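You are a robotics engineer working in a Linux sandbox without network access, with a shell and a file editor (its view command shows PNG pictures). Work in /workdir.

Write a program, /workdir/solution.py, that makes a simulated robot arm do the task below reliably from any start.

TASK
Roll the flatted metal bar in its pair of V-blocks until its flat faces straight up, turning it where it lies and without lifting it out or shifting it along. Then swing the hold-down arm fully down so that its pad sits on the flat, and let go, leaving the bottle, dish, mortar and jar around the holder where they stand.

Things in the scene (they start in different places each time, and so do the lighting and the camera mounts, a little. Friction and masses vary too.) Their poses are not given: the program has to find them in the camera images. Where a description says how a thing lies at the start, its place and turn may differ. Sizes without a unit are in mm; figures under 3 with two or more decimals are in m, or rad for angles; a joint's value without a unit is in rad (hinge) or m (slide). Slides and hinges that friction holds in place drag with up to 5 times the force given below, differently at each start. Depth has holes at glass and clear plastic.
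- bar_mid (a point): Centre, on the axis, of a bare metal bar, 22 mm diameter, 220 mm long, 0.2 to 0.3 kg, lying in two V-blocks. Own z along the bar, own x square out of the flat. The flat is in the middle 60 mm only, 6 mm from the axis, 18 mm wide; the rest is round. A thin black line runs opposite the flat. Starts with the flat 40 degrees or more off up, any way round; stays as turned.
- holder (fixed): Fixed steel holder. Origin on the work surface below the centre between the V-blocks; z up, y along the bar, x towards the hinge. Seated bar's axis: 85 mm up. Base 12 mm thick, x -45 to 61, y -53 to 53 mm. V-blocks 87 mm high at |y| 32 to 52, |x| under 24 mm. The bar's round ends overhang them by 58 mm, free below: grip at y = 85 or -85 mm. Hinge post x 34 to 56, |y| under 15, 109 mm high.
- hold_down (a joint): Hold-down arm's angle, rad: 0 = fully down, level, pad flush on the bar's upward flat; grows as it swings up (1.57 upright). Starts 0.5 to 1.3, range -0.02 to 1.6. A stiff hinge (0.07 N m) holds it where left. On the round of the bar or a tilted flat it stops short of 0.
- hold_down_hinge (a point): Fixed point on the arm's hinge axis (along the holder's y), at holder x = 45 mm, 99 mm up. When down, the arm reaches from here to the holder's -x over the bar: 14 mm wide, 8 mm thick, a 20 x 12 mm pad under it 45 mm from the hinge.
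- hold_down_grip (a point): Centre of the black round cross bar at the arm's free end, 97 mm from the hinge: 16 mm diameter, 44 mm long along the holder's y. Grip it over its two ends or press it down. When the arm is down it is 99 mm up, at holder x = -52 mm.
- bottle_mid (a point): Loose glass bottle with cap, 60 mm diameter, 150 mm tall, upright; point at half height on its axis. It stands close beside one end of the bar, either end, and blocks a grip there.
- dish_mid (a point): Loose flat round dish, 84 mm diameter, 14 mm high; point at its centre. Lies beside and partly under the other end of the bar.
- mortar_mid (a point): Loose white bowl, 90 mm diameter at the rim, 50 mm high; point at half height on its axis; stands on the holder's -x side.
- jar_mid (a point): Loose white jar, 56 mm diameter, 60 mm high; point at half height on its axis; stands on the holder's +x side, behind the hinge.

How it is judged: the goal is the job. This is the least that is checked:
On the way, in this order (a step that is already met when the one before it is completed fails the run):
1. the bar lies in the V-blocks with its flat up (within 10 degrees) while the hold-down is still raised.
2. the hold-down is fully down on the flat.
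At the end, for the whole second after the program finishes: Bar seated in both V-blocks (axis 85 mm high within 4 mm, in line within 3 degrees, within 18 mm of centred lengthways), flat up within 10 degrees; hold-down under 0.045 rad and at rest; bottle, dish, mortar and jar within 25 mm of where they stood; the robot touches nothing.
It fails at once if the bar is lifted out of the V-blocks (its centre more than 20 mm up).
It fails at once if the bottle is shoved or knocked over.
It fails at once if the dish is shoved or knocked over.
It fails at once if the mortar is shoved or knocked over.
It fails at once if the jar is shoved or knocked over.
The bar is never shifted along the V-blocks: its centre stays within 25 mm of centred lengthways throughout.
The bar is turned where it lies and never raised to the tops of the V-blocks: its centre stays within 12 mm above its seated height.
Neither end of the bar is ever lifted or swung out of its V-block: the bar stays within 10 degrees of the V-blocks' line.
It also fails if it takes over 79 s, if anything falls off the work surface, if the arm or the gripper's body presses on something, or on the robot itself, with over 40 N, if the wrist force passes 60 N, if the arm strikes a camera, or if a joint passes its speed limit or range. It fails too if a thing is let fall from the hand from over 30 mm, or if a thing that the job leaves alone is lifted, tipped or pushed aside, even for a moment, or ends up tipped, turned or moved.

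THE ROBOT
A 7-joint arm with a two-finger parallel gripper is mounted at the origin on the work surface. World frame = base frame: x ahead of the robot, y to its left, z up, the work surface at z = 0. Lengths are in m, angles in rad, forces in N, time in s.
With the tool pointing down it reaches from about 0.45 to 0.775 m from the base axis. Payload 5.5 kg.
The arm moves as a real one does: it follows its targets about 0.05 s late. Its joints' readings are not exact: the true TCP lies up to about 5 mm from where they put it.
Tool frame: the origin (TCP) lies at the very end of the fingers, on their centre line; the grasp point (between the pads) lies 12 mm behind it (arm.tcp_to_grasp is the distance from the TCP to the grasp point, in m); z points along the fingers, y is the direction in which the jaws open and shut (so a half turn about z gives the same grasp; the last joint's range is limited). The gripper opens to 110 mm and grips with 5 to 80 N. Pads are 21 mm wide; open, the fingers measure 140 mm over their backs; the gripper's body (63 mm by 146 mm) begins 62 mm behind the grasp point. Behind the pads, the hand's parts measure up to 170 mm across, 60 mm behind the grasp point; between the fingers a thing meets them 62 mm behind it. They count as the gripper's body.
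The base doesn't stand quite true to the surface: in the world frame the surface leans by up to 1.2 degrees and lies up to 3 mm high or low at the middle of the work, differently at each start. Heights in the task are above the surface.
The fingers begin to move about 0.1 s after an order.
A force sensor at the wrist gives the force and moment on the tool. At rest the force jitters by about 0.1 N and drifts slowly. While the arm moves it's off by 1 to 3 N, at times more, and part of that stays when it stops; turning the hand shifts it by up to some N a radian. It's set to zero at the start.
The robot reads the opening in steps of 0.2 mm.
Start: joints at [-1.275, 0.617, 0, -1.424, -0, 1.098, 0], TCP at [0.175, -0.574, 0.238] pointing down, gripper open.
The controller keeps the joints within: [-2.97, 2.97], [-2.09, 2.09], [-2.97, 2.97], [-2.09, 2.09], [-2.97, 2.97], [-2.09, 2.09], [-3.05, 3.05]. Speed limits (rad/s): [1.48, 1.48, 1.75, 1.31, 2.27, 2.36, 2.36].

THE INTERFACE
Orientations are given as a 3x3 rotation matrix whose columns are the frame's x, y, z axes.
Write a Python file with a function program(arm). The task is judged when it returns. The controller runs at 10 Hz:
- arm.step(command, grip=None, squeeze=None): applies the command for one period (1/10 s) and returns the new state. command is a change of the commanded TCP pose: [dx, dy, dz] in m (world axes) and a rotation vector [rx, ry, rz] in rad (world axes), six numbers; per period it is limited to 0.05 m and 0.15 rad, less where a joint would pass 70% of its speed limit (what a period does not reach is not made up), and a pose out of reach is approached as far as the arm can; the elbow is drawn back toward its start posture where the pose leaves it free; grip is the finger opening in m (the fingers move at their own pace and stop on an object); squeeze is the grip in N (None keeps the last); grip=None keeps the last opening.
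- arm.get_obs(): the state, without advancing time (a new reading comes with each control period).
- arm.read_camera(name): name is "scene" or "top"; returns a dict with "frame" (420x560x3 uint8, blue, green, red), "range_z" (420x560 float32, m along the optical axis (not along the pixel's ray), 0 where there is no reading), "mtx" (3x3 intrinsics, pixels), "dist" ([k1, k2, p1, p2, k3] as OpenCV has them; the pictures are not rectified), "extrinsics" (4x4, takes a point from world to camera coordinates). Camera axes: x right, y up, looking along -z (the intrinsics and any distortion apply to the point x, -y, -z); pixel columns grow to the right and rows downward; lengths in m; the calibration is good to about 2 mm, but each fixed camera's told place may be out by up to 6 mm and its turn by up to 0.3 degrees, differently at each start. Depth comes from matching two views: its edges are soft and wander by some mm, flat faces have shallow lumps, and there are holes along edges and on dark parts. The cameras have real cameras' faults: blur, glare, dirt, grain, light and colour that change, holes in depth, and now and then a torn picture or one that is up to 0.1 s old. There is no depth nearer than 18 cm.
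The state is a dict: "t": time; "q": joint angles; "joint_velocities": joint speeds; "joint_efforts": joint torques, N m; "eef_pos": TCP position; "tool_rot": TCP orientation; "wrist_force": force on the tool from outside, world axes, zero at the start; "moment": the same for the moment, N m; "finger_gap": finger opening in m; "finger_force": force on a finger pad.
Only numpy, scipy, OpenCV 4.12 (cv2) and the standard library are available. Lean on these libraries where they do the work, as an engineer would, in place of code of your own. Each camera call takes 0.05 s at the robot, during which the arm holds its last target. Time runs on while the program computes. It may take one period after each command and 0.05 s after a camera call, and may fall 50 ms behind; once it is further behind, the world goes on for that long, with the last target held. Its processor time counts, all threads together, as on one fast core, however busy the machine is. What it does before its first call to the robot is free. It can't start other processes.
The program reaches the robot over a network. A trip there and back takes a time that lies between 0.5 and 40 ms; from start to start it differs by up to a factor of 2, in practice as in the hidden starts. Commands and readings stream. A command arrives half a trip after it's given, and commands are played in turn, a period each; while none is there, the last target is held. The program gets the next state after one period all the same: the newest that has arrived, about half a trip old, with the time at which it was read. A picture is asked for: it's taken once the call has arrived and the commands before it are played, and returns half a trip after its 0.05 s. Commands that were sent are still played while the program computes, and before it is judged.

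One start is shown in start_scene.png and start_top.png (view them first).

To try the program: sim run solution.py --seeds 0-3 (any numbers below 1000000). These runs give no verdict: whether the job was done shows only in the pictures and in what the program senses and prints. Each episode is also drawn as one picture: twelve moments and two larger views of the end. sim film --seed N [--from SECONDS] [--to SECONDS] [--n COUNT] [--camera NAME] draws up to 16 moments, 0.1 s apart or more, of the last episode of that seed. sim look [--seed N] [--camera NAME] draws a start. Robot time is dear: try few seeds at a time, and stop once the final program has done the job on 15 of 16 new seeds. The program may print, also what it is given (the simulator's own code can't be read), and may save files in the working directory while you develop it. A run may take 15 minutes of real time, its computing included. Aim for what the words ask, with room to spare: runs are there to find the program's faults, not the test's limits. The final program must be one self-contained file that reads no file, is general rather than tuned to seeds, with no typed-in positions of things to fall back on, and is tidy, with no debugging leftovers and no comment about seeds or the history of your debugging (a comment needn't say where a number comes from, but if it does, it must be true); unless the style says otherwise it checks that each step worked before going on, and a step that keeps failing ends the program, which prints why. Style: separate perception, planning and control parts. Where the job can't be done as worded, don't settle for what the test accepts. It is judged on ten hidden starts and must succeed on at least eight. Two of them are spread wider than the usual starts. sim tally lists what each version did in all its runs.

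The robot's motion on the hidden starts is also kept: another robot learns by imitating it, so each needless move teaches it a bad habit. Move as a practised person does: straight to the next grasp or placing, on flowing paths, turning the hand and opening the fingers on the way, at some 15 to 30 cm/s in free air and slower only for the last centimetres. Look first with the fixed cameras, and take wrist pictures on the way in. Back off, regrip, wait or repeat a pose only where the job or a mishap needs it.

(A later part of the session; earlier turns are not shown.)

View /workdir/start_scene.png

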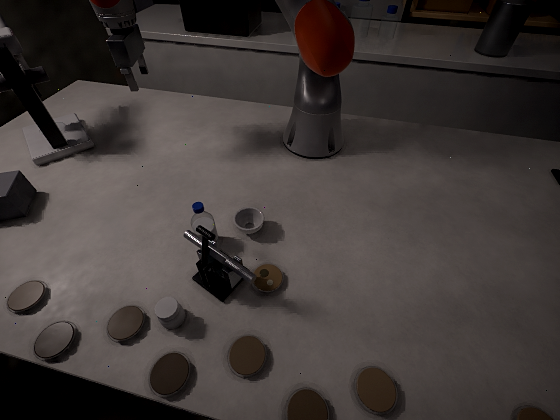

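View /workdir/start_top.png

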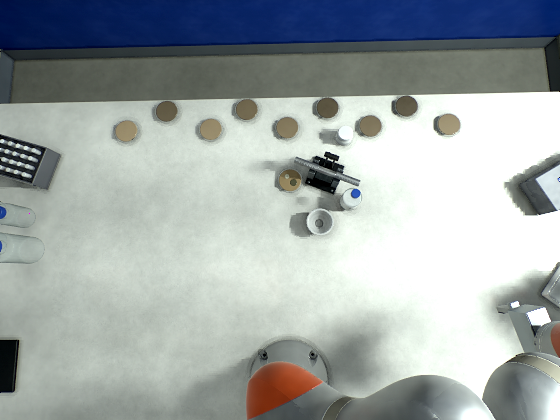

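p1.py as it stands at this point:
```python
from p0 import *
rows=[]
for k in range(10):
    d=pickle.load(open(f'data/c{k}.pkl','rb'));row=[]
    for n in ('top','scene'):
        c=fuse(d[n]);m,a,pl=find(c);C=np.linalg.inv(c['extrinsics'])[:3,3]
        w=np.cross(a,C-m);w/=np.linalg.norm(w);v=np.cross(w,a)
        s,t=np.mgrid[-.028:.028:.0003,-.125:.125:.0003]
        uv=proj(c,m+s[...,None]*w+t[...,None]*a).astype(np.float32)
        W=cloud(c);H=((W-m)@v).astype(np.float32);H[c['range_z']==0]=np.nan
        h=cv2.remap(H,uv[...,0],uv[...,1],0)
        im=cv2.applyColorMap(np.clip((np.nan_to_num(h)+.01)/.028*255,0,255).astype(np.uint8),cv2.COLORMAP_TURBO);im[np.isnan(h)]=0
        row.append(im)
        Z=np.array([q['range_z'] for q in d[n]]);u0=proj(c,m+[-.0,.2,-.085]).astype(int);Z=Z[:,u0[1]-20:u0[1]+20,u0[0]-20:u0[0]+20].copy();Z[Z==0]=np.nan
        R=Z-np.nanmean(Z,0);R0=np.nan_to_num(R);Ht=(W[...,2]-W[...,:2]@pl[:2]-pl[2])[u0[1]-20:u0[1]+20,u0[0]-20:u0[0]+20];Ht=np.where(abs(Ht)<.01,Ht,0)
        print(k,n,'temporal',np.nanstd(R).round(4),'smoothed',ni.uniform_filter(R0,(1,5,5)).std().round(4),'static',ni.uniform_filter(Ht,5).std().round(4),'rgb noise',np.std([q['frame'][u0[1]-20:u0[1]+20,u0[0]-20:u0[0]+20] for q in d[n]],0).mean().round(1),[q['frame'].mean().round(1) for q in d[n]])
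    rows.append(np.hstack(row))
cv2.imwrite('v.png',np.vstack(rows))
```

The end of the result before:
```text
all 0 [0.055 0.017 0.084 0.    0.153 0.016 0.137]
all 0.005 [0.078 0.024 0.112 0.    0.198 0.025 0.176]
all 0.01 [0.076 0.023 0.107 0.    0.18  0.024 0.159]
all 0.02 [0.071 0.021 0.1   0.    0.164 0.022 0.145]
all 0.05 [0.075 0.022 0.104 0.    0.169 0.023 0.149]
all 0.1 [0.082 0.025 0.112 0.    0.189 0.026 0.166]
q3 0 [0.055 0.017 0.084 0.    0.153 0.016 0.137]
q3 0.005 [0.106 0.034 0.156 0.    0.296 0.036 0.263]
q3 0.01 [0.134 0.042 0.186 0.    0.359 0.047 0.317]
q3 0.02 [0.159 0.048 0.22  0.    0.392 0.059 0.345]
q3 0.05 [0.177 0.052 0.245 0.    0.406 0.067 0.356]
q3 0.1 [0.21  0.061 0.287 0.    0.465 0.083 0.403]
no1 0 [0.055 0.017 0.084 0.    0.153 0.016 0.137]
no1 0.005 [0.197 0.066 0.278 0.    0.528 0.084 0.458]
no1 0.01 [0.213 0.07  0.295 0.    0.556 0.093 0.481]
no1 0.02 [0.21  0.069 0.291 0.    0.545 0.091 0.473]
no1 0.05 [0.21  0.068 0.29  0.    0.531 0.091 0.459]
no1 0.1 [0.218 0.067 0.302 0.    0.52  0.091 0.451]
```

```bash
cd /workdir; cat > a_head.py <<'E'
"""Roll a flatted bar in its V-blocks until the flat is up, then swing the hold-down onto it.

Angles about the bar (the flat's "roll", the hand's "tilt") are turns about the holder's y axis:
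0 is straight up, positive leans towards the hinge.
"""
from dataclasses import dataclass

import cv2
import numpy as np
from scipy import ndimage, optimize, special
from scipy.interpolate import CubicSpline
from scipy.spatial.transform import Rotation

cv2.setNumThreads(1)
rad, deg = np.radians, np.degrees
UP = np.array([0.0, 0.0, 1.0])

# Sizes from the task, in the holder's frame.
BAR_RADIUS, BAR_HALF, BAR_HEIGHT = 0.011, 0.110, 0.085
FLAT_OFFSET, FLAT_HALF = 0.006, 0.030
FLAT_ARC = np.arccos(FLAT_OFFSET / BAR_RADIUS)   # from the flat's middle to its edge
HINGE = np.array([0.045, 0.0, 0.099])
LEVER, CROSS_RADIUS, CROSS_LENGTH = 0.097, 0.008, 0.044
BOTTLE_RADIUS, BOTTLE_HEIGHT = 0.030, 0.150


class Failure(Exception):
    """A step that did not work and ends the program."""


def unit(v):
    return v / np.linalg.norm(v, axis=-1, keepdims=True)


def wrap(angle):
    return (angle + np.pi) % (2 * np.pi) - np.pi


def turn(rotvec):
    return Rotation.from_rotvec(rotvec).as_matrix()


def turn_between(start, end):
    return Rotation.from_matrix(end @ np.swapaxes(start, -1, -2)).as_rotvec()


@dataclass
class Frame:
    """The holder's frame: its origin and its axes (columns) in the world."""
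    origin: np.ndarray
    axes: np.ndarray

    @classmethod
    def of(cls, origin, along, normal):
        y = unit(along - (along @ normal) * normal)
        return cls(origin, np.column_stack([np.cross(y, normal), y, normal]))

    def local(self, points):
        return (points - self.origin) @ self.axes

    def world(self, points):
        return np.asarray(points) @ self.axes.T + self.origin


def cross_bar_at(angle):
    """Centre of the hold-down's cross bar in the holder's frame."""
    angle = np.asarray(angle)
    return HINGE + LEVER * np.stack([-np.cos(angle), 0 * angle, np.sin(angle)], -1)


E
cat > b_perc.py <<'E'
# ---------------------------------------------------------------------------------------------
# Perception: where things are
# ---------------------------------------------------------------------------------------------

WORK_NEAR, WORK_FAR, WORK_SIDE = 0.25, 0.85, 0.50   # the part of the surface that is searched


class View:
    """One fixed camera, with several of its pictures merged into one."""

    def __init__(self, name, shots):
        self.name = name
        self.mtx, self.dist = np.array(shots[0]["mtx"], float), np.array(shots[0]["dist"], float)
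        to_world = np.linalg.inv(shots[0]["extrinsics"])
        self.axes, self.centre = to_world[:3, :3] * [1, -1, -1], to_world[:3, 3]
        self.image, self.depth = self.merge(shots)
        rows, cols = np.indices(self.depth.shape, dtype=np.float32)
        plane = cv2.undistortPoints(np.dstack([cols, rows]).reshape(-1, 1, 2), self.mtx, self.dist)
        self.rays = np.dstack([plane.reshape(*rows.shape, 2), np.ones_like(rows)]) @ self.axes.T
        self.cloud = self.centre + self.rays * self.depth[..., None]
        x, y = self.cloud[..., 0], self.cloud[..., 1]
        self.points = self.cloud[(self.depth > 0) & (x > WORK_NEAR) & (x < WORK_FAR) & (abs(y) < WORK_SIDE)]
        self.holder = None   # the holder as this camera places it, its calibration error included

    @staticmethod
    def merge(shots):
        depths = np.array([s["range_z"] for s in shots])
        count = (depths > 0).sum(0)
        depth = np.where(2 * count > len(shots), depths.sum(0) / np.maximum(count, 1), 0)
        return np.mean([s["frame"] for s in shots], 0, dtype=np.float32), depth

    def pixels(self, points):
        """Column and row at which world points appear."""
        p = (points - self.centre) @ self.axes
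        xy = p[..., :2] / p[..., 2:]
        r2 = (xy ** 2).sum(-1, keepdims=True)
        xy = xy * (1 + r2 * (self.dist[0] + r2 * (self.dist[1] + r2 * self.dist[4])))
        return (xy @ self.mtx[:2, :2].T + self.mtx[:2, 2]).astype(np.float32)

    def bar_axes(self):
        """The bar's centre and the directions across it, along it and towards this camera."""
        centre, along = self.holder.world([0, 0, BAR_HEIGHT]), self.holder.axes[:, 1]
        across = unit(np.cross(along, self.centre - centre))
        return centre, across, along, np.cross(across, along)

    def bar_pixels(self, across, along):
        """Pixel grid of the plane through the bar's axis that faces this camera."""
        centre, w, a, _ = self.bar_axes()
        return self.pixels(centre + across[:, None, None] * w + along[None, :, None] * a)


def sample(image, pixels, how=cv2.INTER_LINEAR):
    return cv2.remap(image.astype(np.float32, copy=False), pixels, None, how)


def fit_surface(points):
    """Coefficients of z = a x + b y + c for the work surface."""
    points = points[abs(points[:, 2]) < 0.03][::3]
    if len(points) < 200:
        raise Failure("the work surface is not in view")
    design = np.column_stack([points[:, :2], np.ones(len(points))])
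    keep = np.ones(len(points), bool)
    for band in (0.008, 0.005, 0.004, 0.004):
        plane = np.linalg.lstsq(design[keep], points[keep, 2], rcond=None)[0]
        keep = abs(design @ plane - points[:, 2]) < band
    return plane


def search_bar(view):
    """Rough centre and direction of the bar: a free-standing ridge of its size and height."""
    cell = 0.005
    plane = fit_surface(view.points)
    height = view.points[:, 2] - view.points[:, :2] @ plane[:2] - plane[2]
    ridge = view.points[(height > BAR_HEIGHT - 0.015) & (height < BAR_HEIGHT + 0.022)]
    xs, ys = np.arange(WORK_NEAR, WORK_FAR, cell), np.arange(-WORK_SIDE, WORK_SIDE, cell)
    grid = (np.histogram2d(ridge[:, 0], ridge[:, 1], [xs, ys])[0] > 0).astype(np.float32)
    dx, dy = np.mgrid[-27:28, -27:28] * cell
    best = (0.0, None, None)
    for yaw in rad(np.arange(0, 180, 4)):
        along, across = abs(dx * np.cos(yaw) + dy * np.sin(yaw)), abs(dy * np.cos(yaw) - dx * np.sin(yaw))
        on = (across < 0.007) & (along > FLAT_HALF) & (along < BAR_HALF)
        off = (across < 0.04) & (along > 0.062) & (along < 0.135) & ((across > 0.018) | (along > BAR_HALF + 0.003))
        score = cv2.filter2D(grid, -1, (on / on.sum() - 2 * off / off.sum()).astype(np.float32))
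        i, j = np.unravel_index(score.argmax(), score.shape)
        if score[i, j] > best[0]:
            best = (score[i, j], np.array([xs[i], ys[j]]) + cell / 2, np.array([np.cos(yaw), np.sin(yaw), 0]))
    if best[0] < 0.4:
        raise Failure("the bar was not found")
    return best[1:]


def fit_bar(view, xy, along):
    """Set view.holder from the bar's round ends, first in depth and then in the sharper picture."""
    plane = fit_surface(view.points[np.linalg.norm(view.points[:, :2] - xy, axis=1) < 0.25])
    normal = unit(np.array([-plane[0], -plane[1], 1.0]))
    view.holder = Frame.of(np.append(xy, xy @ plane[:2] + plane[2]), along, normal)

    def shift(offset, slope, lengthways=0.0):
        _, w, a, _ = view.bar_axes()
        x = view.holder.axes[:, 0] / (view.holder.axes[:, 0] @ w)
        view.holder = Frame.of(view.holder.origin + offset * x + lengthways * a, a + slope * x, normal)

    s, t = np.arange(-0.03, 0.0301, 0.001), np.arange(-0.135, 0.1351, 0.001)
    for _ in range(3):
        centre, _, _, towards = view.bar_axes()
        rise = np.where(view.depth > 0, (view.cloud - centre) @ towards, -1)
        on_bar = sample((rise > -0.008) & (rise < 0.022), view.bar_pixels(s, t))
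        width = on_bar.sum(0)
        ends = (abs(t) > 0.06) & (abs(t) < 0.1) & (width > 6)
        if min((ends & (t > 0)).sum(), (ends & (t < 0)).sum()) < 8:
            raise Failure(f"the {view.name} camera does not show both ends of the bar")
        slope, offset = np.polyfit(t[ends], (s @ on_bar)[ends] / width[ends], 1)
        filled = np.minimum(on_bar[abs(s) < 0.012].sum(0) / 10, 1)
        overhang = [filled[side * t > 0.085].sum() * 0.001 for side in (1, -1)]
        shift(offset, slope, (overhang[0] - overhang[1]) / 2)

    # Everything on the bar runs parallel to its axis, so the true direction gives the crispest mean profile.
    step = 0.00025
    s, t = np.arange(-0.018, 0.01801, step), np.arange(-0.104, 0.1041, 0.001)
    shade = np.log(view.image + 15)
    edges = np.tanh(np.gradient(sample(shade.mean(2), view.bar_pixels(s, t)), axis=0) / 0.04)
    slopes = np.arange(-0.05, 0.0501, 0.001)
    rows, cols = np.indices(edges.shape)
    crisp = [(sample(edges, np.dstack([cols, rows + k * t / step]).astype(np.float32)).mean(1) ** 2).sum()
             for k in slopes]
    shift(0.0, slopes[np.argmax(crisp)])

    # The two outlines lie one diameter apart, near where the depth puts them.
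    contrast = np.linalg.norm(np.gradient(sample(shade, view.bar_pixels(s, t), cv2.INTER_CUBIC), axis=0), axis=2)
    outline = np.sqrt(contrast).mean(1)
    n = round(BAR_RADIUS / step)
    offsets = s[n:-n]
    score = np.log(outline[:-2 * n] + outline[2 * n:]) - (offsets / 0.006) ** 2
    shift(offsets[np.argmax(np.where(abs(offsets) < 0.002, score, -np.inf))], 0.0)


def box_distance(points, centre, half):
    d = abs(points - centre) - half
    return np.linalg.norm(np.maximum(d, 0), axis=-1) + np.minimum(d.max(-1), 0)


def hold_down_distance(points, angle):
    """Signed distance of holder-frame points from the hold-down's arm and cross bar."""
    p = (points - HINGE) @ turn([0, angle, 0])
    arm = box_distance(p, [-LEVER / 2, 0, 0], [LEVER / 2, 0.007, 0.004])
    cross = np.maximum(np.hypot(p[:, 0] + LEVER, p[:, 2]) - CROSS_RADIUS, abs(p[:, 1]) - CROSS_LENGTH / 2)
    return np.minimum(arm, cross)


def find_hold_down(points):
    """The hold-down's angle and its place along the bar, from holder-frame points."""
    reach = np.hypot(*(points - HINGE)[:, ::2].T)
    p = points[(abs(points[:, 1]) < 0.035) & (points[:, 2] > 0.112) & (reach > 0.035) & (reach < 0.115)]
    if len(p) < 20:
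        raise Failure("the raised hold-down was not found")
    angles = np.arange(0.2, 1.65, 0.04)
    start = angles[np.argmin([np.minimum(abs(hold_down_distance(p, a)), 0.008).sum() for a in angles])]
    fit = optimize.least_squares(lambda v: hold_down_distance(p - [0, v[1], 0], v[0]), [start, np.median(p[:, 1])],
                                 loss="cauchy", f_scale=0.002, x_scale=[0.1, 0.01])
    return fit.x


def find_bottle(points):
    """The bottle's place in the holder's frame, from its cap: the glass gives no depth."""
    side = abs(points[:, 1])
    cap = points[(abs(points[:, 2] - BOTTLE_HEIGHT) < 0.02) & (side > 0.05) & (side < 0.18) & (abs(points[:, 0]) < 0.12)]
    if len(cap) < 8:
        raise Failure("the bottle was not found")
    return np.median(cap[:, :2], 0)


@dataclass
class Scene:
    holder: Frame            # centred on the bar
    hold_down: float         # its angle
    hold_down_y: float       # its place along the bar
    free_end: int            # sign of y at the end without the bottle
    obstacles: np.ndarray    # world points on the things around the holder


def survey(views):
    """Locate everything from the fixed cameras; the first view is the one from above."""
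    xy, along = search_bar(views[0])
    for view in views:
        fit_bar(view, xy, along)
    points = np.vstack([v.holder.local(v.points) for v in views])
    post = [(box_distance(points, [side * HINGE[0], 0, 0.095], [0.013, 0.017, 0.018]) < 0).sum() for side in (1, -1)]
    if post[1] > post[0]:
        points = points * [-1, -1, 1]
        for view in views:
            view.holder.axes = view.holder.axes * [-1, -1, 1]
    origins, axes = np.array([v.holder.origin for v in views]), np.mean([v.holder.axes for v in views], 0)
    if np.linalg.norm(origins[0] - origins[1]) > 0.03:
        raise Failure("the cameras disagree about the holder's place")
    holder = Frame.of(origins.mean(0), axes[:, 1], unit(axes[:, 2]))
    angle, offset = find_hold_down(points)
    bottle = find_bottle(points)

    things = views[0].holder.local(views[0].points)
    things = things[(things[:, 2] > 0.008) & (things[:, 2] < 0.25)]
    things = things[box_distance(things, [0.008, 0, 0], [0.06, 0.06, 0.115]) > 0]
    things = things[box_distance(things, [0, 0, 0], [0.02, BAR_HALF + 0.01, 0.11]) > 0]
    ring = np.linspace(0, 2 * np.pi, 16, endpoint=False)
    glass = [[*(bottle + BOTTLE_RADIUS * np.array([np.cos(a), np.sin(a)])), z]
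             for a in ring for z in np.linspace(0.03, BOTTLE_HEIGHT - 0.03, 5)]
    obstacles = np.unique(np.round(np.vstack([things, glass]) / 0.008), axis=0) * 0.008
    return Scene(holder, angle, offset, -int(np.sign(bottle[1])), holder.world(obstacles))


E
cat a_head.py b_perc.py > t.py; cat >> t.py <<'E'
import pickle,time
np.set_printoptions(precision=4,suppress=True,linewidth=200)
rows=[]
for k in range(10):
    d=pickle.load(open(f'data/c{k}.pkl','rb'));t0=time.process_time();V=[View(n,d[n][:4]) for n in ('top','scene')];t1=time.process_time();S=survey(V)
    print(k,'%.2f %.2f'%(t1-t0,time.process_time()-t1),S.holder.origin,S.holder.axes[:,1],S.hold_down.round(3),S.hold_down_y.round(4),S.free_end,len(S.obstacles),[find_hold_down(v.holder.local(v.points)) for v in V])
    row=[]
    for v in V:
        s=np.arange(-.022,.022,.00025);im=sample(v.image,v.bar_pixels(s,np.arange(-.125,.125,.0003)),2);im=(np.clip(im/np.percentile(im,99),0,1)**.8*255).astype(np.uint8)
        im[[44,132],::4]=(0,0,255);im[::3,[50,783,316,516]]=(0,0,255);row.append(im)
    rows.append(np.hstack(row))
cv2.imwrite('v.png',np.vstack(rows))
E
OMP_NUM_THREADS=1 OPENBLAS_NUM_THREADS=1 python3 t.py
```

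View /workdir/v.png

```text
0 0.08 0.19 [ 0.4789 -0.0028  0.0078] [0.4241 0.9056 0.0115] 0.975 -0.0059 1 994 [array([ 0.9485, -0.0055]), array([ 0.9981, -0.0061])]
1 0.07 0.18 [ 0.5716  0.0338 -0.0016] [0.3593 0.933  0.0189] 0.549 0.0033 1 1026 [array([ 0.5154, -0.0015]), array([0.5611, 0.004 ])]
2 0.06 0.17 [ 0.5771  0.192  -0.0023] [-0.3945  0.9188  0.0099] 1.259 -0.0043 -1 1122 [array([1.1931, 0.0032]), array([ 1.2601, -0.0044])]
3 0.06 0.18 [0.5473 0.033  0.0011] [-0.0747  0.9972  0.0015] 1.028 -0.0039 -1 1082 [array([0.9971, 0.0024]), array([ 1.0339, -0.0039])]
4 0.06 0.18 [ 0.5873 -0.0604  0.0061] [ 0.3697  0.9291 -0.0107] 0.645 -0.0047 -1 1148 [array([ 0.636 , -0.0039]), array([ 0.6462, -0.0049])]
5 0.05 0.17 [0.5334 0.047  0.0008] [ 0.1064  0.9943 -0.0001] 0.83 0.0057 1 1016 [array([0.7904, 0.0003]), array([0.8372, 0.0063])]
6 0.06 0.17 [0.4444 0.0293 0.0009] [0.2449 0.9694 0.0176] 0.881 0.0006 -1 1001 [array([ 0.8355, -0.0006]), array([0.8979, 0.0009])]
7 0.05 0.17 [ 0.5803  0.0651 -0.0013] [0.1962 0.9804 0.0161] 0.49 -0.0048 1 1139 [array([ 0.4334, -0.0024]), array([0.5003, 0.0038])]
8 0.05 0.17 [ 0.4486  0.0841 -0.0031] [-0.2576  0.9663 -0.0026] 0.828 0.0045 -1 990 [array([0.791 , 0.0035]), array([ 0.8308, -0.0027])]
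9 0.05 0.18 [ 0.5826  0.0167 -0.0048] [-0.2408  0.9706 -0.0021] 0.54 0.0041 1 1072 [array([0.4865, 0.001 ]), array([0.5599, 0.0051])]
```

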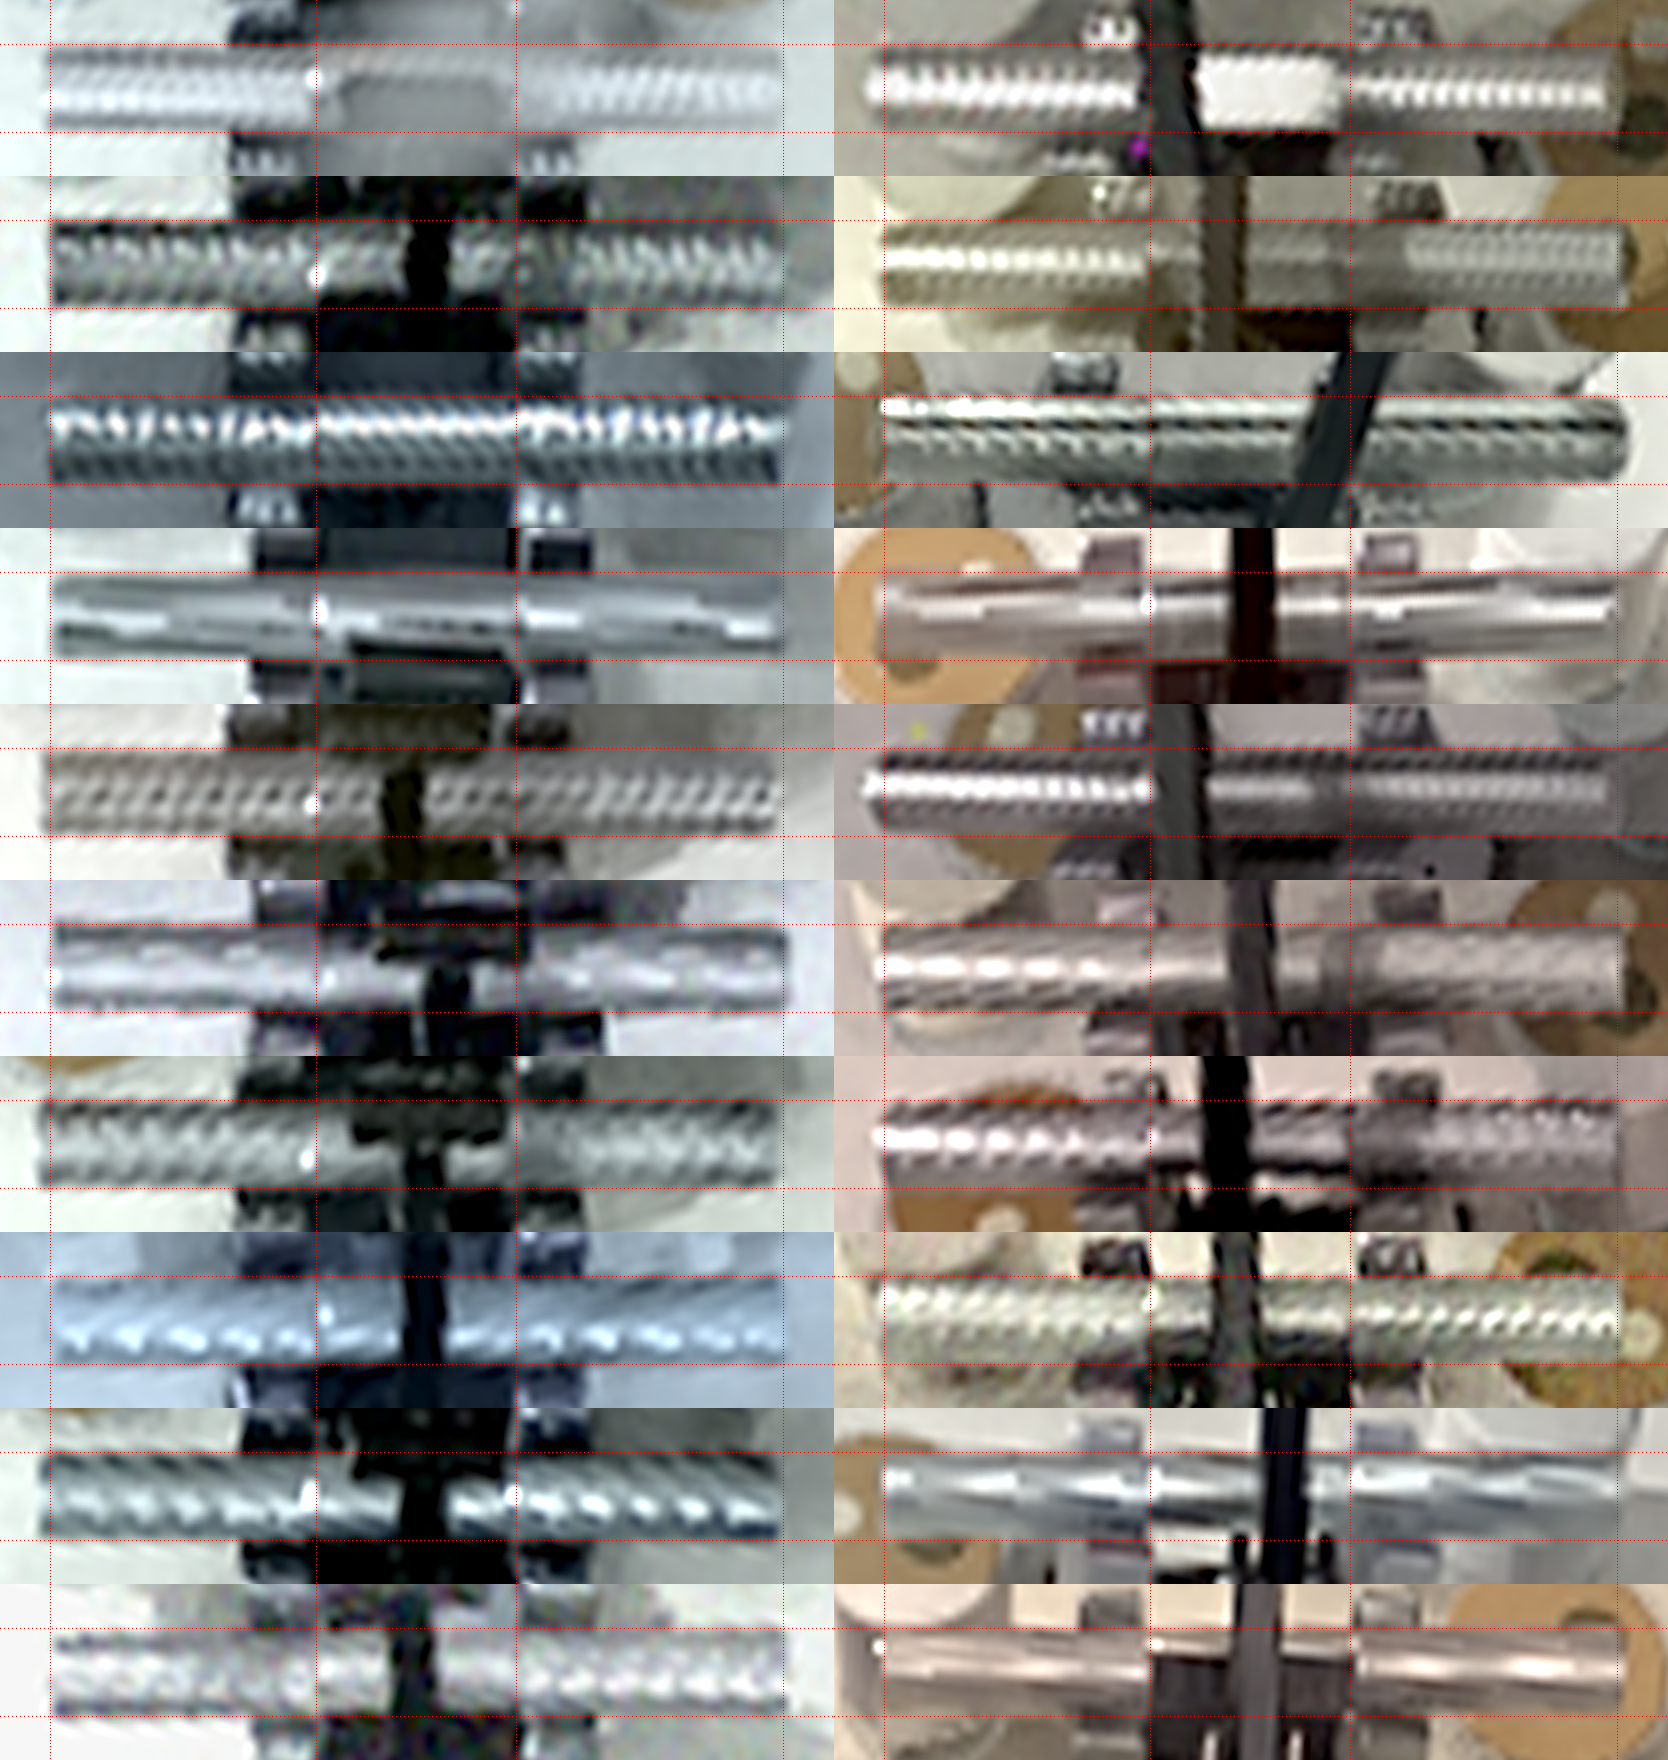

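```bash
cd /workdir; cat > d_plan.py <<'E'
# ---------------------------------------------------------------------------------------------
# Planning
# ---------------------------------------------------------------------------------------------

PERIOD = 0.1
JOINT_RANGE = np.array([2.97, 2.09, 2.97, 2.09, 2.97, 2.09, 3.05])
JOINT_MARGIN = np.array([0.2, 0.08, 0.2, 0.05, 0.3, 0.08, 0.3])
JOINT_SPEED = np.array([1.48, 1.48, 1.75, 1.31, 2.27, 2.36, 2.36])
JOINT_AXES = np.array([[0, 0, 1], [0, 1, 0], [0, 0, 1], [0, -1, 0], [0, 0, 1], [0, 1, 0], [0, 0, 1.0]])
LINKS = [0.36, 0, 0.42, 0, 0.40, 0, 0.2835]
POSTURE_PULL = 0.02          # share of the way to its start posture that the elbow is drawn per step

GRASP_DEPTH = 0.0125         # of the grasp point behind the TCP
GRIP_Y = 0.087               # where the bar is gripped
MAX_TILT = rad(55)           # beyond this the gripper's body nears the work surface
TRAVEL_HEIGHT = 0.25         # TCP height that clears the raised hold-down and the bottle
CLEARANCE = 0.012
FREE_SPEED, TOUCH_SPEED, TURN_SPEED = 0.28, 0.05, 1.0


def kinematics(q):
    """TCP position, orientation and Jacobian for a batch of postures."""
    n = len(q)
    rot, pos = np.tile(np.eye(3), (n, 1, 1)), np.zeros((n, 3))
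    turns = turn((q[:, :, None] * JOINT_AXES).reshape(-1, 3)).reshape(n, 7, 3, 3)
    pivots, axes = np.empty((2, n, 7, 3))
    for i in range(7):
        pivots[:, i], axes[:, i] = pos, rot @ JOINT_AXES[i]
        rot = rot @ turns[:, i]
        pos = pos + LINKS[i] * rot[:, :, 2]
    return pos, rot, np.concatenate([np.cross(axes, pos[:, None] - pivots), axes], 2).transpose(0, 2, 1)


def predict_joints(q, home, positions, rotations):
    """Postures the controller takes along a batch of paths, and whether each is comfortable."""
    q = np.broadcast_to(q, (len(positions), 7))
    postures, good = [], []
    for k in range(positions.shape[1]):
        for pull in (POSTURE_PULL, 0.0):
            pos, rot, jac = kinematics(q)
            error = np.hstack([positions[:, k] - pos, turn_between(rot, rotations[:, k])])
            inverse = np.linalg.solve(jac @ jac.transpose(0, 2, 1) + 1e-5 * np.eye(6), jac).transpose(0, 2, 1)
            drift = pull * (home - q)
            q = q + np.clip(drift + np.einsum("nij,nj->ni", inverse, error - np.einsum("nij,nj->ni", jac, drift)), -0.6, 0.6)
        postures.append(q)
        good.append((abs(q) < JOINT_RANGE - JOINT_MARGIN).all(1) & (q[:, 3] < -0.4) & (np.linalg.norm(error, axis=1) < 0.03))
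    return np.stack(postures, 1), np.stack(good, 1)


def clearance(obstacles, positions, rotations, opening):
    """Distance from the hand and wrist to the nearest obstacle, for each pose."""
    gaps = []
    for pos, rot in zip(positions, rotations):
        near = obstacles[np.linalg.norm(obstacles - (pos - 0.14 * rot[:, 2]), axis=1) < 0.26]
        p = (near - pos) @ rot
        fingers = box_distance(p, [0, 0, -0.037], [0.012, opening / 2 + 0.016, 0.037])
        body = box_distance(p, [0, 0, -0.112], [0.032, 0.080, 0.040])
        wrist = np.hypot(np.hypot(p[:, 0], p[:, 1]), p[:, 2] - np.clip(p[:, 2], -0.29, -0.2)) - 0.08
        gaps.append(np.minimum(np.minimum(fingers, body), wrist).min(initial=1.0))
    return np.array(gaps)


def curve(points, start_rot, end_rot, turn_from=0.0, turn_until=0.85, count=40):
    """A smooth path through the points, along which the hand turns to its new orientation."""
    points = np.array(points)
    knots = np.append(0, np.cumsum(np.linalg.norm(np.diff(points, axis=0), axis=1) + 1e-6))
    u = np.linspace(0, 1, count)
    share = np.clip((u - turn_from) / (turn_until - turn_from), 0, 1)
    share = share - 0.6 * np.sin(2 * np.pi * share) / (2 * np.pi)
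    return (CubicSpline(knots / knots[-1], points, bc_type="natural")(u),
            turn(share[:, None] * turn_between(start_rot, end_rot)) @ start_rot)


def schedule(positions, rotations, postures, gentle_end=True):
    """Resample a path at the control rate: brisk, within the joints' speeds, and slow at the end."""
    lengths = np.linalg.norm(np.diff(positions, axis=0), axis=1)
    turns = turn_between(rotations[:-1], rotations[1:])
    to_go = np.cumsum(lengths[::-1])[::-1] - lengths / 2
    speed = np.minimum(FREE_SPEED, np.sqrt(TOUCH_SPEED ** 2 + 0.5 * to_go)) if gentle_end else FREE_SPEED
    times = np.max([lengths / speed, np.linalg.norm(turns, axis=1) / TURN_SPEED,
                    (abs(np.diff(postures, axis=0)) / (0.55 * JOINT_SPEED)).max(1)], 0)
    times = np.append(0, np.cumsum(np.maximum(times, ndimage.uniform_filter1d(times, 5)) + 1e-6))
    ramp = 4
    count = int(np.ceil(times[-1] / PERIOD))
    rate = np.convolve(np.ones(count), np.ones(ramp))
    index = np.interp(np.cumsum(rate) / rate.sum() * times[-1], times, np.arange(len(times)))
    whole = np.minimum(index.astype(int), len(turns) - 1)
    return (CubicSpline(np.arange(len(times)), positions)(index),
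            turn((index - whole)[:, None] * turns[whole]) @ rotations[whole])


@dataclass
class BarGrip:
    """A way to hold the bar's free end: leaning out along the bar by `lean`, jaws across it."""
    holder: Frame
    end: int
    lean: float
    flip: int
    low: float = 0.0     # range of tilts that the arm can take with this grip
    high: float = 0.0

    def rotation(self, tilt):
        z, y = np.array([0, -self.end * np.sin(self.lean), -np.cos(self.lean)]), np.array([self.flip, 0, 0.0])
        return self.holder.axes @ turn(np.multiply.outer(tilt, [0, 1.0, 0])) @ np.column_stack([np.cross(y, z), y, z])

    def pose(self, tilt, offset=(0, 0, 0)):
        rot = self.rotation(tilt)
        centre = self.holder.world(np.add([0, self.end * GRIP_Y, BAR_HEIGHT], offset))
        return centre + GRASP_DEPTH * rot[..., 2], rot

    def tilt_of(self, rot):
        jaws = self.flip * rot[:, 1] @ self.holder.axes
        return np.arctan2(-jaws[2], jaws[0])

    def stroke_start(self, roll, reserve):
        """Tilt from which to turn the bar by `roll`, with `reserve` to spare if the range allows."""
        span = min(abs(roll) + reserve, self.high - self.low)
        middle = np.clip(0.0, self.low + span / 2, self.high - span / 2)
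        return middle - np.sign(roll) * span / 2


def approach_path(scene, pos, rot, goal, goal_rot):
    """From the start, over whatever is in the way, and in along the fingers to the bar."""
    near = goal - 0.05 * goal_rot[:, 2]
    above = goal - 0.11 * goal_rot[:, 2] + 0.03 * UP + 0.02 * unit((pos - goal) * [1, 1, 0])
    points = [pos, above, near, goal]
    start_y, above_y = scene.holder.local(np.array([pos, above]))[:, 1]
    if start_y * above_y < 0:
        crossing = pos + (above - pos) * np.clip((start_y - 0.06 * np.sign(start_y)) / (start_y - above_y), 0.2, 0.8)
        crest = scene.holder.local(above) * [1, 0.25, 0] + (TRAVEL_HEIGHT + 0.01) * UP
        points[1:1] = [scene.holder.world(crest)]
    halfway = (points[0] + points[1]) / 2
    radius = np.hypot(*halfway[:2])
    points.insert(1, np.append(halfway[:2] * max(1, 0.5 / radius), TRAVEL_HEIGHT + 0.02))
    return curve(points, rot, goal_rot, turn_until=0.92)


def bar_grips(scene, state, home):
    """The grips that the arm can reach, each with its range of tilts, the best first."""
    grips = [BarGrip(scene.holder, scene.free_end, rad(lean), flip) for lean in (10, 25, 35, 45) for flip in (1, -1)]
    step = rad(5)
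    tilts = np.arange(-MAX_TILT, MAX_TILT + step / 2, step)
    first = int(np.argmin(abs(tilts - rad(20))))
    paths = [approach_path(scene, state["eef_pos"], state["tool_rot"], *g.pose(tilts[first])) for g in grips]
    arrival, reached = predict_joints(state["q"], home, *(np.array(part)[:, 1::2] for part in zip(*paths)))
    positions, rotations = (np.array(part) for part in zip(*[g.pose(tilts) for g in grips]))
    clear = np.array([clearance(scene.obstacles, p, r, 0.05) for p, r in zip(positions, rotations)]) > CLEARANCE
    spans = []
    for sweep in (np.s_[:, first::-1], np.s_[:, first:]):
        q, good = predict_joints(arrival[:, -1], home, positions[sweep], rotations[sweep])
        calm = (abs(np.diff(q, axis=1, prepend=q[:, :1])) < 1.3 * step * JOINT_SPEED).all(2)
        spans.append(np.cumprod(good & calm & clear[sweep], 1).sum(1) - 1)
    for grip, down, up in zip(grips, *spans):
        grip.low, grip.high = tilts[first] - down * step, tilts[first] + up * step
    usable = [g for g, ok in zip(grips, reached.all(1)) if ok and g.high - g.low > rad(30)]
    return sorted(usable, key=lambda g: g.low - g.high + 0.4 * abs(g.lean - rad(30)))


def plan_approach(scene, state, home, roll, reserve):
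    """The grip to use, the tilt at which to take the bar, and the path there."""
    for grip in bar_grips(scene, state, home):
        tilt = grip.stroke_start(roll, reserve)
        path = approach_path(scene, state["eef_pos"], state["tool_rot"], *grip.pose(tilt))
        q, good = predict_joints(state["q"], home, path[0][None], path[1][None])
        if good.all() and clearance(scene.obstacles, *path, 0.05).min() > CLEARANCE / 2:
            return grip, tilt, schedule(*path, q[0])
    raise Failure("there is no clear way to the bar's free end")


def plan_hold_down(scene, holder, state, home):
    """The path from the bar to the cross bar, gripped over its ends, chosen so that the swing can follow."""
    pos, rot = state["eef_pos"], state["tool_rot"]
    swing = holder.world(cross_bar_at(np.linspace(scene.hold_down, -0.05, 8)) + [0, scene.hold_down_y, 0])
    options = []
    for tilt in rad([0, 12, 24, -12, 36]):
        for flip in (1, -1):
            grip_rot = holder.axes @ turn([0, tilt, 0]) @ np.diag([-flip, flip, -1.0])
            tcp = swing + (GRASP_DEPTH - 0.002) * grip_rot[:, 2]
            out = pos - 0.045 * rot[:, 2]
            above = tcp[0] - 0.035 * grip_rot[:, 2]
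            crest = above - 0.02 * grip_rot[:, 2] + 0.35 * (out - above) * [1, 1, 0]
            rising = (out + crest) / 2 + 0.25 * (out - crest) * [1, 1, -0.5]
            path = curve([pos, out, rising, crest, above, tcp[0]], rot, grip_rot, turn_from=0.15, turn_until=0.85)
            options.append((tilt, path, np.vstack([path[0], tcp]), np.vstack([path[1], [grip_rot] * len(tcp)])))
    q, good = predict_joints(state["q"], home, np.array([o[2] for o in options]), np.array([o[3] for o in options]))
    cost = [abs(np.diff(qs, axis=0)).sum() + 3 * abs(o[0]) for qs, o in zip(q, options)]
    for i in np.argsort(cost):
        _, path, positions, rotations = options[i]
        count = len(path[0])
        if good[i, count // 4:].all() and clearance(scene.obstacles, positions, rotations, 0.06).min() > 0.002:
            return schedule(*path, q[i, :count])
    raise Failure("there is no clear way to the hold-down")


E
cat > e_ctl.py <<'E'
# ---------------------------------------------------------------------------------------------
# Control
# ---------------------------------------------------------------------------------------------

BUMP_FORCE = 12.0            # in free air this means a collision
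BAR_OPENING, REGRIP_OPENING, CROSS_OPENING = 0.050, 0.034, 0.068
BAR_SQUEEZE, CROSS_SQUEEZE = 18.0, 10.0
SEATING_FORCE = 3.0          # with which the bar is kept down in its V-blocks
STIFFNESS = 9000.0           # N/m, of arm and grip against the holder
ROLL_SPEED, ROLL_ACCELERATION = rad(45), rad(110)


class Hand:
    """Absolute pose commands, and forces measured from the last reading without contact."""

    def __init__(self, arm):
        self.arm = arm
        self.state = arm.get_obs()
        self.home = self.state["q"].copy()
        self.pos, self.rot = self.state["eef_pos"].copy(), self.state["tool_rot"].copy()
        self.zero = np.zeros(3)

    @property
    def force(self):
        return self.state["wrist_force"] - self.zero

    def step(self, pos=None, rot=None, grip=None, squeeze=None):
        pos, rot = self.pos if pos is None else pos, self.rot if rot is None else rot
        self.state = self.arm.step(np.append(pos - self.pos, turn_between(self.rot, rot)), grip, squeeze)
        self.pos, self.rot = pos, rot

    def follow(self, positions, rotations, grip=None):
        """Move through free air; on a bump go back a little way and give up."""
        for k, (pos, rot) in enumerate(zip(positions, rotations)):
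            self.step(pos, rot, grip)
            if np.linalg.norm(self.force) > BUMP_FORCE:
                for back in range(k - 1, max(k - 5, -1), -1):
                    self.step(positions[back], rotations[back])
                raise Failure("the hand bumped into something")

    def close_on(self, width, squeeze):
        """Close on a thing of known width, centring the hand on it from the first finger's touch.

        Returns how far the hand moved to do so.
        """
        goal_pos, goal_rot = self.pos, self.rot
        pace, opening = 0.003, self.state["finger_gap"]
        free = []
        while self.state["finger_force"] < 0.1 or len(free) < 2:
            free.append(self.state["wrist_force"])
            if len(free) == 3:
                self.make_up(goal_pos, goal_rot)
            opening -= pace
            if opening < width - 0.012:
                raise Failure("the fingers closed on nothing")
            self.step(grip=opening, squeeze=5.0)
        self.zero = np.mean(free[max(1, len(free) - 4):], 0)
        jaws = self.rot[:, 1]
        slack = max(self.state["finger_gap"] - width + pace / 2, 0) / 2
        shift = -np.sign(self.force @ jaws) * slack * jaws
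        count = 1 + int(slack / 0.002)
        start = self.pos
        for k in range(1, count + 1):
            self.step(start + shift * k / count, grip=width + 2 * slack * (1 - k / count))
        self.step(grip=width - 0.01, squeeze=squeeze)
        self.step()
        if abs(self.state["finger_gap"] - width) > 0.003 or self.state["finger_force"] < squeeze / 2:
            raise Failure(f"the grip failed: the fingers stand {self.state['finger_gap'] * 1000:.0f} mm apart")
        return shift

    def make_up(self, pos, rot):
        """At rest, make up what the controller left out of earlier commands."""
        if np.linalg.norm(self.state["eef_pos"] - pos) > 0.001 or np.linalg.norm(turn_between(self.state["tool_rot"], rot)) > 0.004:
            self.pos, self.rot = self.state["eef_pos"], self.state["tool_rot"]
            self.step(pos, rot)

    def release(self, opening):
        for _ in range(8):
            self.step(grip=opening)
            if self.state["finger_gap"] > opening - 0.004:
                return
        raise Failure("the fingers did not open")


class Roller:
    """Turns the bar about its own axis, whose exact place it learns from the wrist force.

    A Kalman filter holds, in the holder's x and z, the offset of the true axis from the seen one and
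    a slowly wandering offset of the hand. The force beyond the seating force measures their error.
    """

    def __init__(self, hand, grip, tilt):
        self.hand, self.grip, self.tilt = hand, grip, tilt
        self.offsets = np.zeros(4)
        self.spread = np.diag([0.003, 0.003, 0, 0]) ** 2
        self.speed = 0.0
        self.taken_at, self.taken_offset = tilt, np.zeros(2)
        self.turned_before, self.holding = 0.0, False

    @property
    def axis_offset(self):
        x, z = self.offsets[:2] + self.offsets[2:]
        return np.array([x, 0, z])

    @property
    def turned(self):
        """How far the bar has been turned since the start."""
        if not self.holding:
            return self.turned_before
        return self.turned_before + self.grip.tilt_of(self.hand.state["tool_rot"]) - self.taken_at

    def take(self):
        self.taken_offset = self.axis_offset[::2]
        self.offsets = np.append(self.taken_offset, [0, 0])
        shift = (self.hand.close_on(2 * BAR_RADIUS, BAR_SQUEEZE) @ self.grip.holder.axes)[::2]
        self.taken_offset = self.taken_offset + shift
        self.offsets[:2] += shift
        radial = np.array([np.sin(self.tilt), np.cos(self.tilt)])
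        self.spread = np.diag([0.0005, 0.0005, 0.001, 0.001]) ** 2 + np.pad(
            (radial @ self.spread[:2, :2] @ radial) * np.outer(radial, radial), (0, 2))
        self.taken_at, self.holding, self.speed = self.tilt, True, 0.0

    def advance(self, goal, top_speed=ROLL_SPEED):
        """One period of turning towards the tilt `goal`, pressing the bar lightly into its seat."""
        to_go = goal - self.tilt
        change = ROLL_ACCELERATION * PERIOD
        wanted = np.sign(to_go) * min(top_speed, np.sqrt(1.6 * ROLL_ACCELERATION * abs(to_go)), abs(to_go) / PERIOD)
        self.speed += np.clip(wanted - self.speed, -change, change)
        self.tilt += self.speed * PERIOD

        force = self.hand.force @ self.grip.holder.axes
        if np.linalg.norm(force) > 30:
            raise Failure("the bar binds in the V-blocks")
        swing = turn([0, self.tilt - self.taken_at, 0])[::2, ::2]
        effect = np.hstack([np.eye(2) - swing, np.eye(2)])
        self.spread[2:, 2:] += 0.00012 ** 2 * np.eye(2)
        gain = self.spread @ effect.T @ np.linalg.inv(effect @ self.spread @ effect.T + 0.0005 ** 2 * np.eye(2))
        self.offsets += 0.7 * gain @ ((force[::2] - [0, SEATING_FORCE]) / STIFFNESS)
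        self.spread -= 0.3 * gain @ effect @ self.spread
        x, z = effect @ self.offsets + swing @ self.taken_offset
        self.hand.step(*self.grip.pose(self.tilt, [x, 0, z]))

    def let_go(self):
        self.turned_before, self.holding = self.turned_before + self.tilt - self.taken_at, False
        self.hand.release(REGRIP_OPENING)

    def swing_back(self, tilt):
        """With the fingers just open around the bar, swing to the start of the next stroke."""
        tilts = np.linspace(self.tilt, tilt, 16)
        positions, rotations = self.grip.pose(tilts, self.axis_offset)
        positions = positions + np.linspace(1, 0, len(tilts))[:, None] * (self.hand.pos - positions[0])
        q, _ = predict_joints(self.hand.state["q"], self.hand.home, positions[None], rotations[None])
        self.hand.follow(*schedule(positions, rotations, q[0], gentle_end=False))
        self.tilt = tilt


E
cat a_head.py b_perc.py d_plan.py e_ctl.py > t.py; cat >> t.py <<'E'
import pickle,time
np.set_printoptions(precision=2,suppress=True,linewidth=200)
for k in range(10):
    d=pickle.load(open(f'data/c{k}.pkl','rb'));V=[View(n,d[n][:4]) for n in ('top','scene')];S=survey(V);o=d['obs'];t0=time.process_time()
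    G=bar_grips(S,o,o['q']);print(k,'%.2f'%(time.process_time()-t0),[(round(deg(g.lean)),g.flip,round(deg(g.low)),round(deg(g.high))) for g in G])
    for r in (-2,2):
        g,t,p=plan_approach(S,o,o['q'],r,.3);q,ok=predict_joints(o['q'],o['q'],p[0][None],p[1][None])
        e=g.low if r<0 else g.high
        q2,ok2=predict_joints(q[0,-1],o['q'],*[x[None] for x in g.pose(np.linspace(t,e,20))])
        P,R=g.pose(e)
        try:h=plan_hold_down(S,S.holder,dict(eef_pos=P,tool_rot=R,q=q2[0,-1]),o['q']);hs=(len(h[0]),round(deg(np.arccos(-h[1][-1][2,2]))))
        except Failure as ex:hs=ex
        print('   ',round(deg(g.lean)),round(deg(t)),len(p[0]),ok2.all(),q2[0,-1],hs)
E
OMP_NUM_THREADS=1 OPENBLAS_NUM_THREADS=1 python3 t.py
```

```text
0 0.04 [(25, -1, -55, 25), (35, -1, -55, 25), (10, -1, -35, 30), (10, 1, -20, 30), (25, 1, -15, 25), (35, 1, -10, 25), (45, 1, -10, 25)]
    25 25 44 True [ 0.58  0.92  0.03 -1.89 -1.4   1.06  0.91] there is no clear way to the hold-down
    35 -55 43 True [-0.05  1.2   0.6  -1.13 -0.66  1.73 -0.68] there is no clear way to the hold-down
1 0.04 [(25, -1, -55, 25), (10, -1, -55, 30), (10, 1, -30, 30), (25, 1, -20, 25)]
    10 30 45 True [ 0.83  0.97 -0.39 -1.86 -1.65  0.57  1.1 ] there is no clear way to the hold-down
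    25 -55 45 True [ 0.03  1.34  0.62 -0.76 -0.64  1.78 -0.84] there is no clear way to the hold-down
2 0.04 [(45, -1, -55, 35), (25, 1, -55, 30), (35, 1, -55, 30), (35, -1, -55, 30), (10, 1, -55, 30)]
Traceback (most recent call last):
  File "/workdir/t.py", line 636, in <module>
    g,t,p=plan_approach(S,o,o['q'],r,.3);q,ok=predict_joints(o['q'],o['q'],p[0][None],p[1][None])
          ~~~~~~~~~~~~~^^^^^^^^^^^^^^^^^
  File "/workdir/t.py", line 446, in plan_approach
    raise Failure("there is no clear way to the bar's free end")
Failure: there is no clear way to the bar's free end
```

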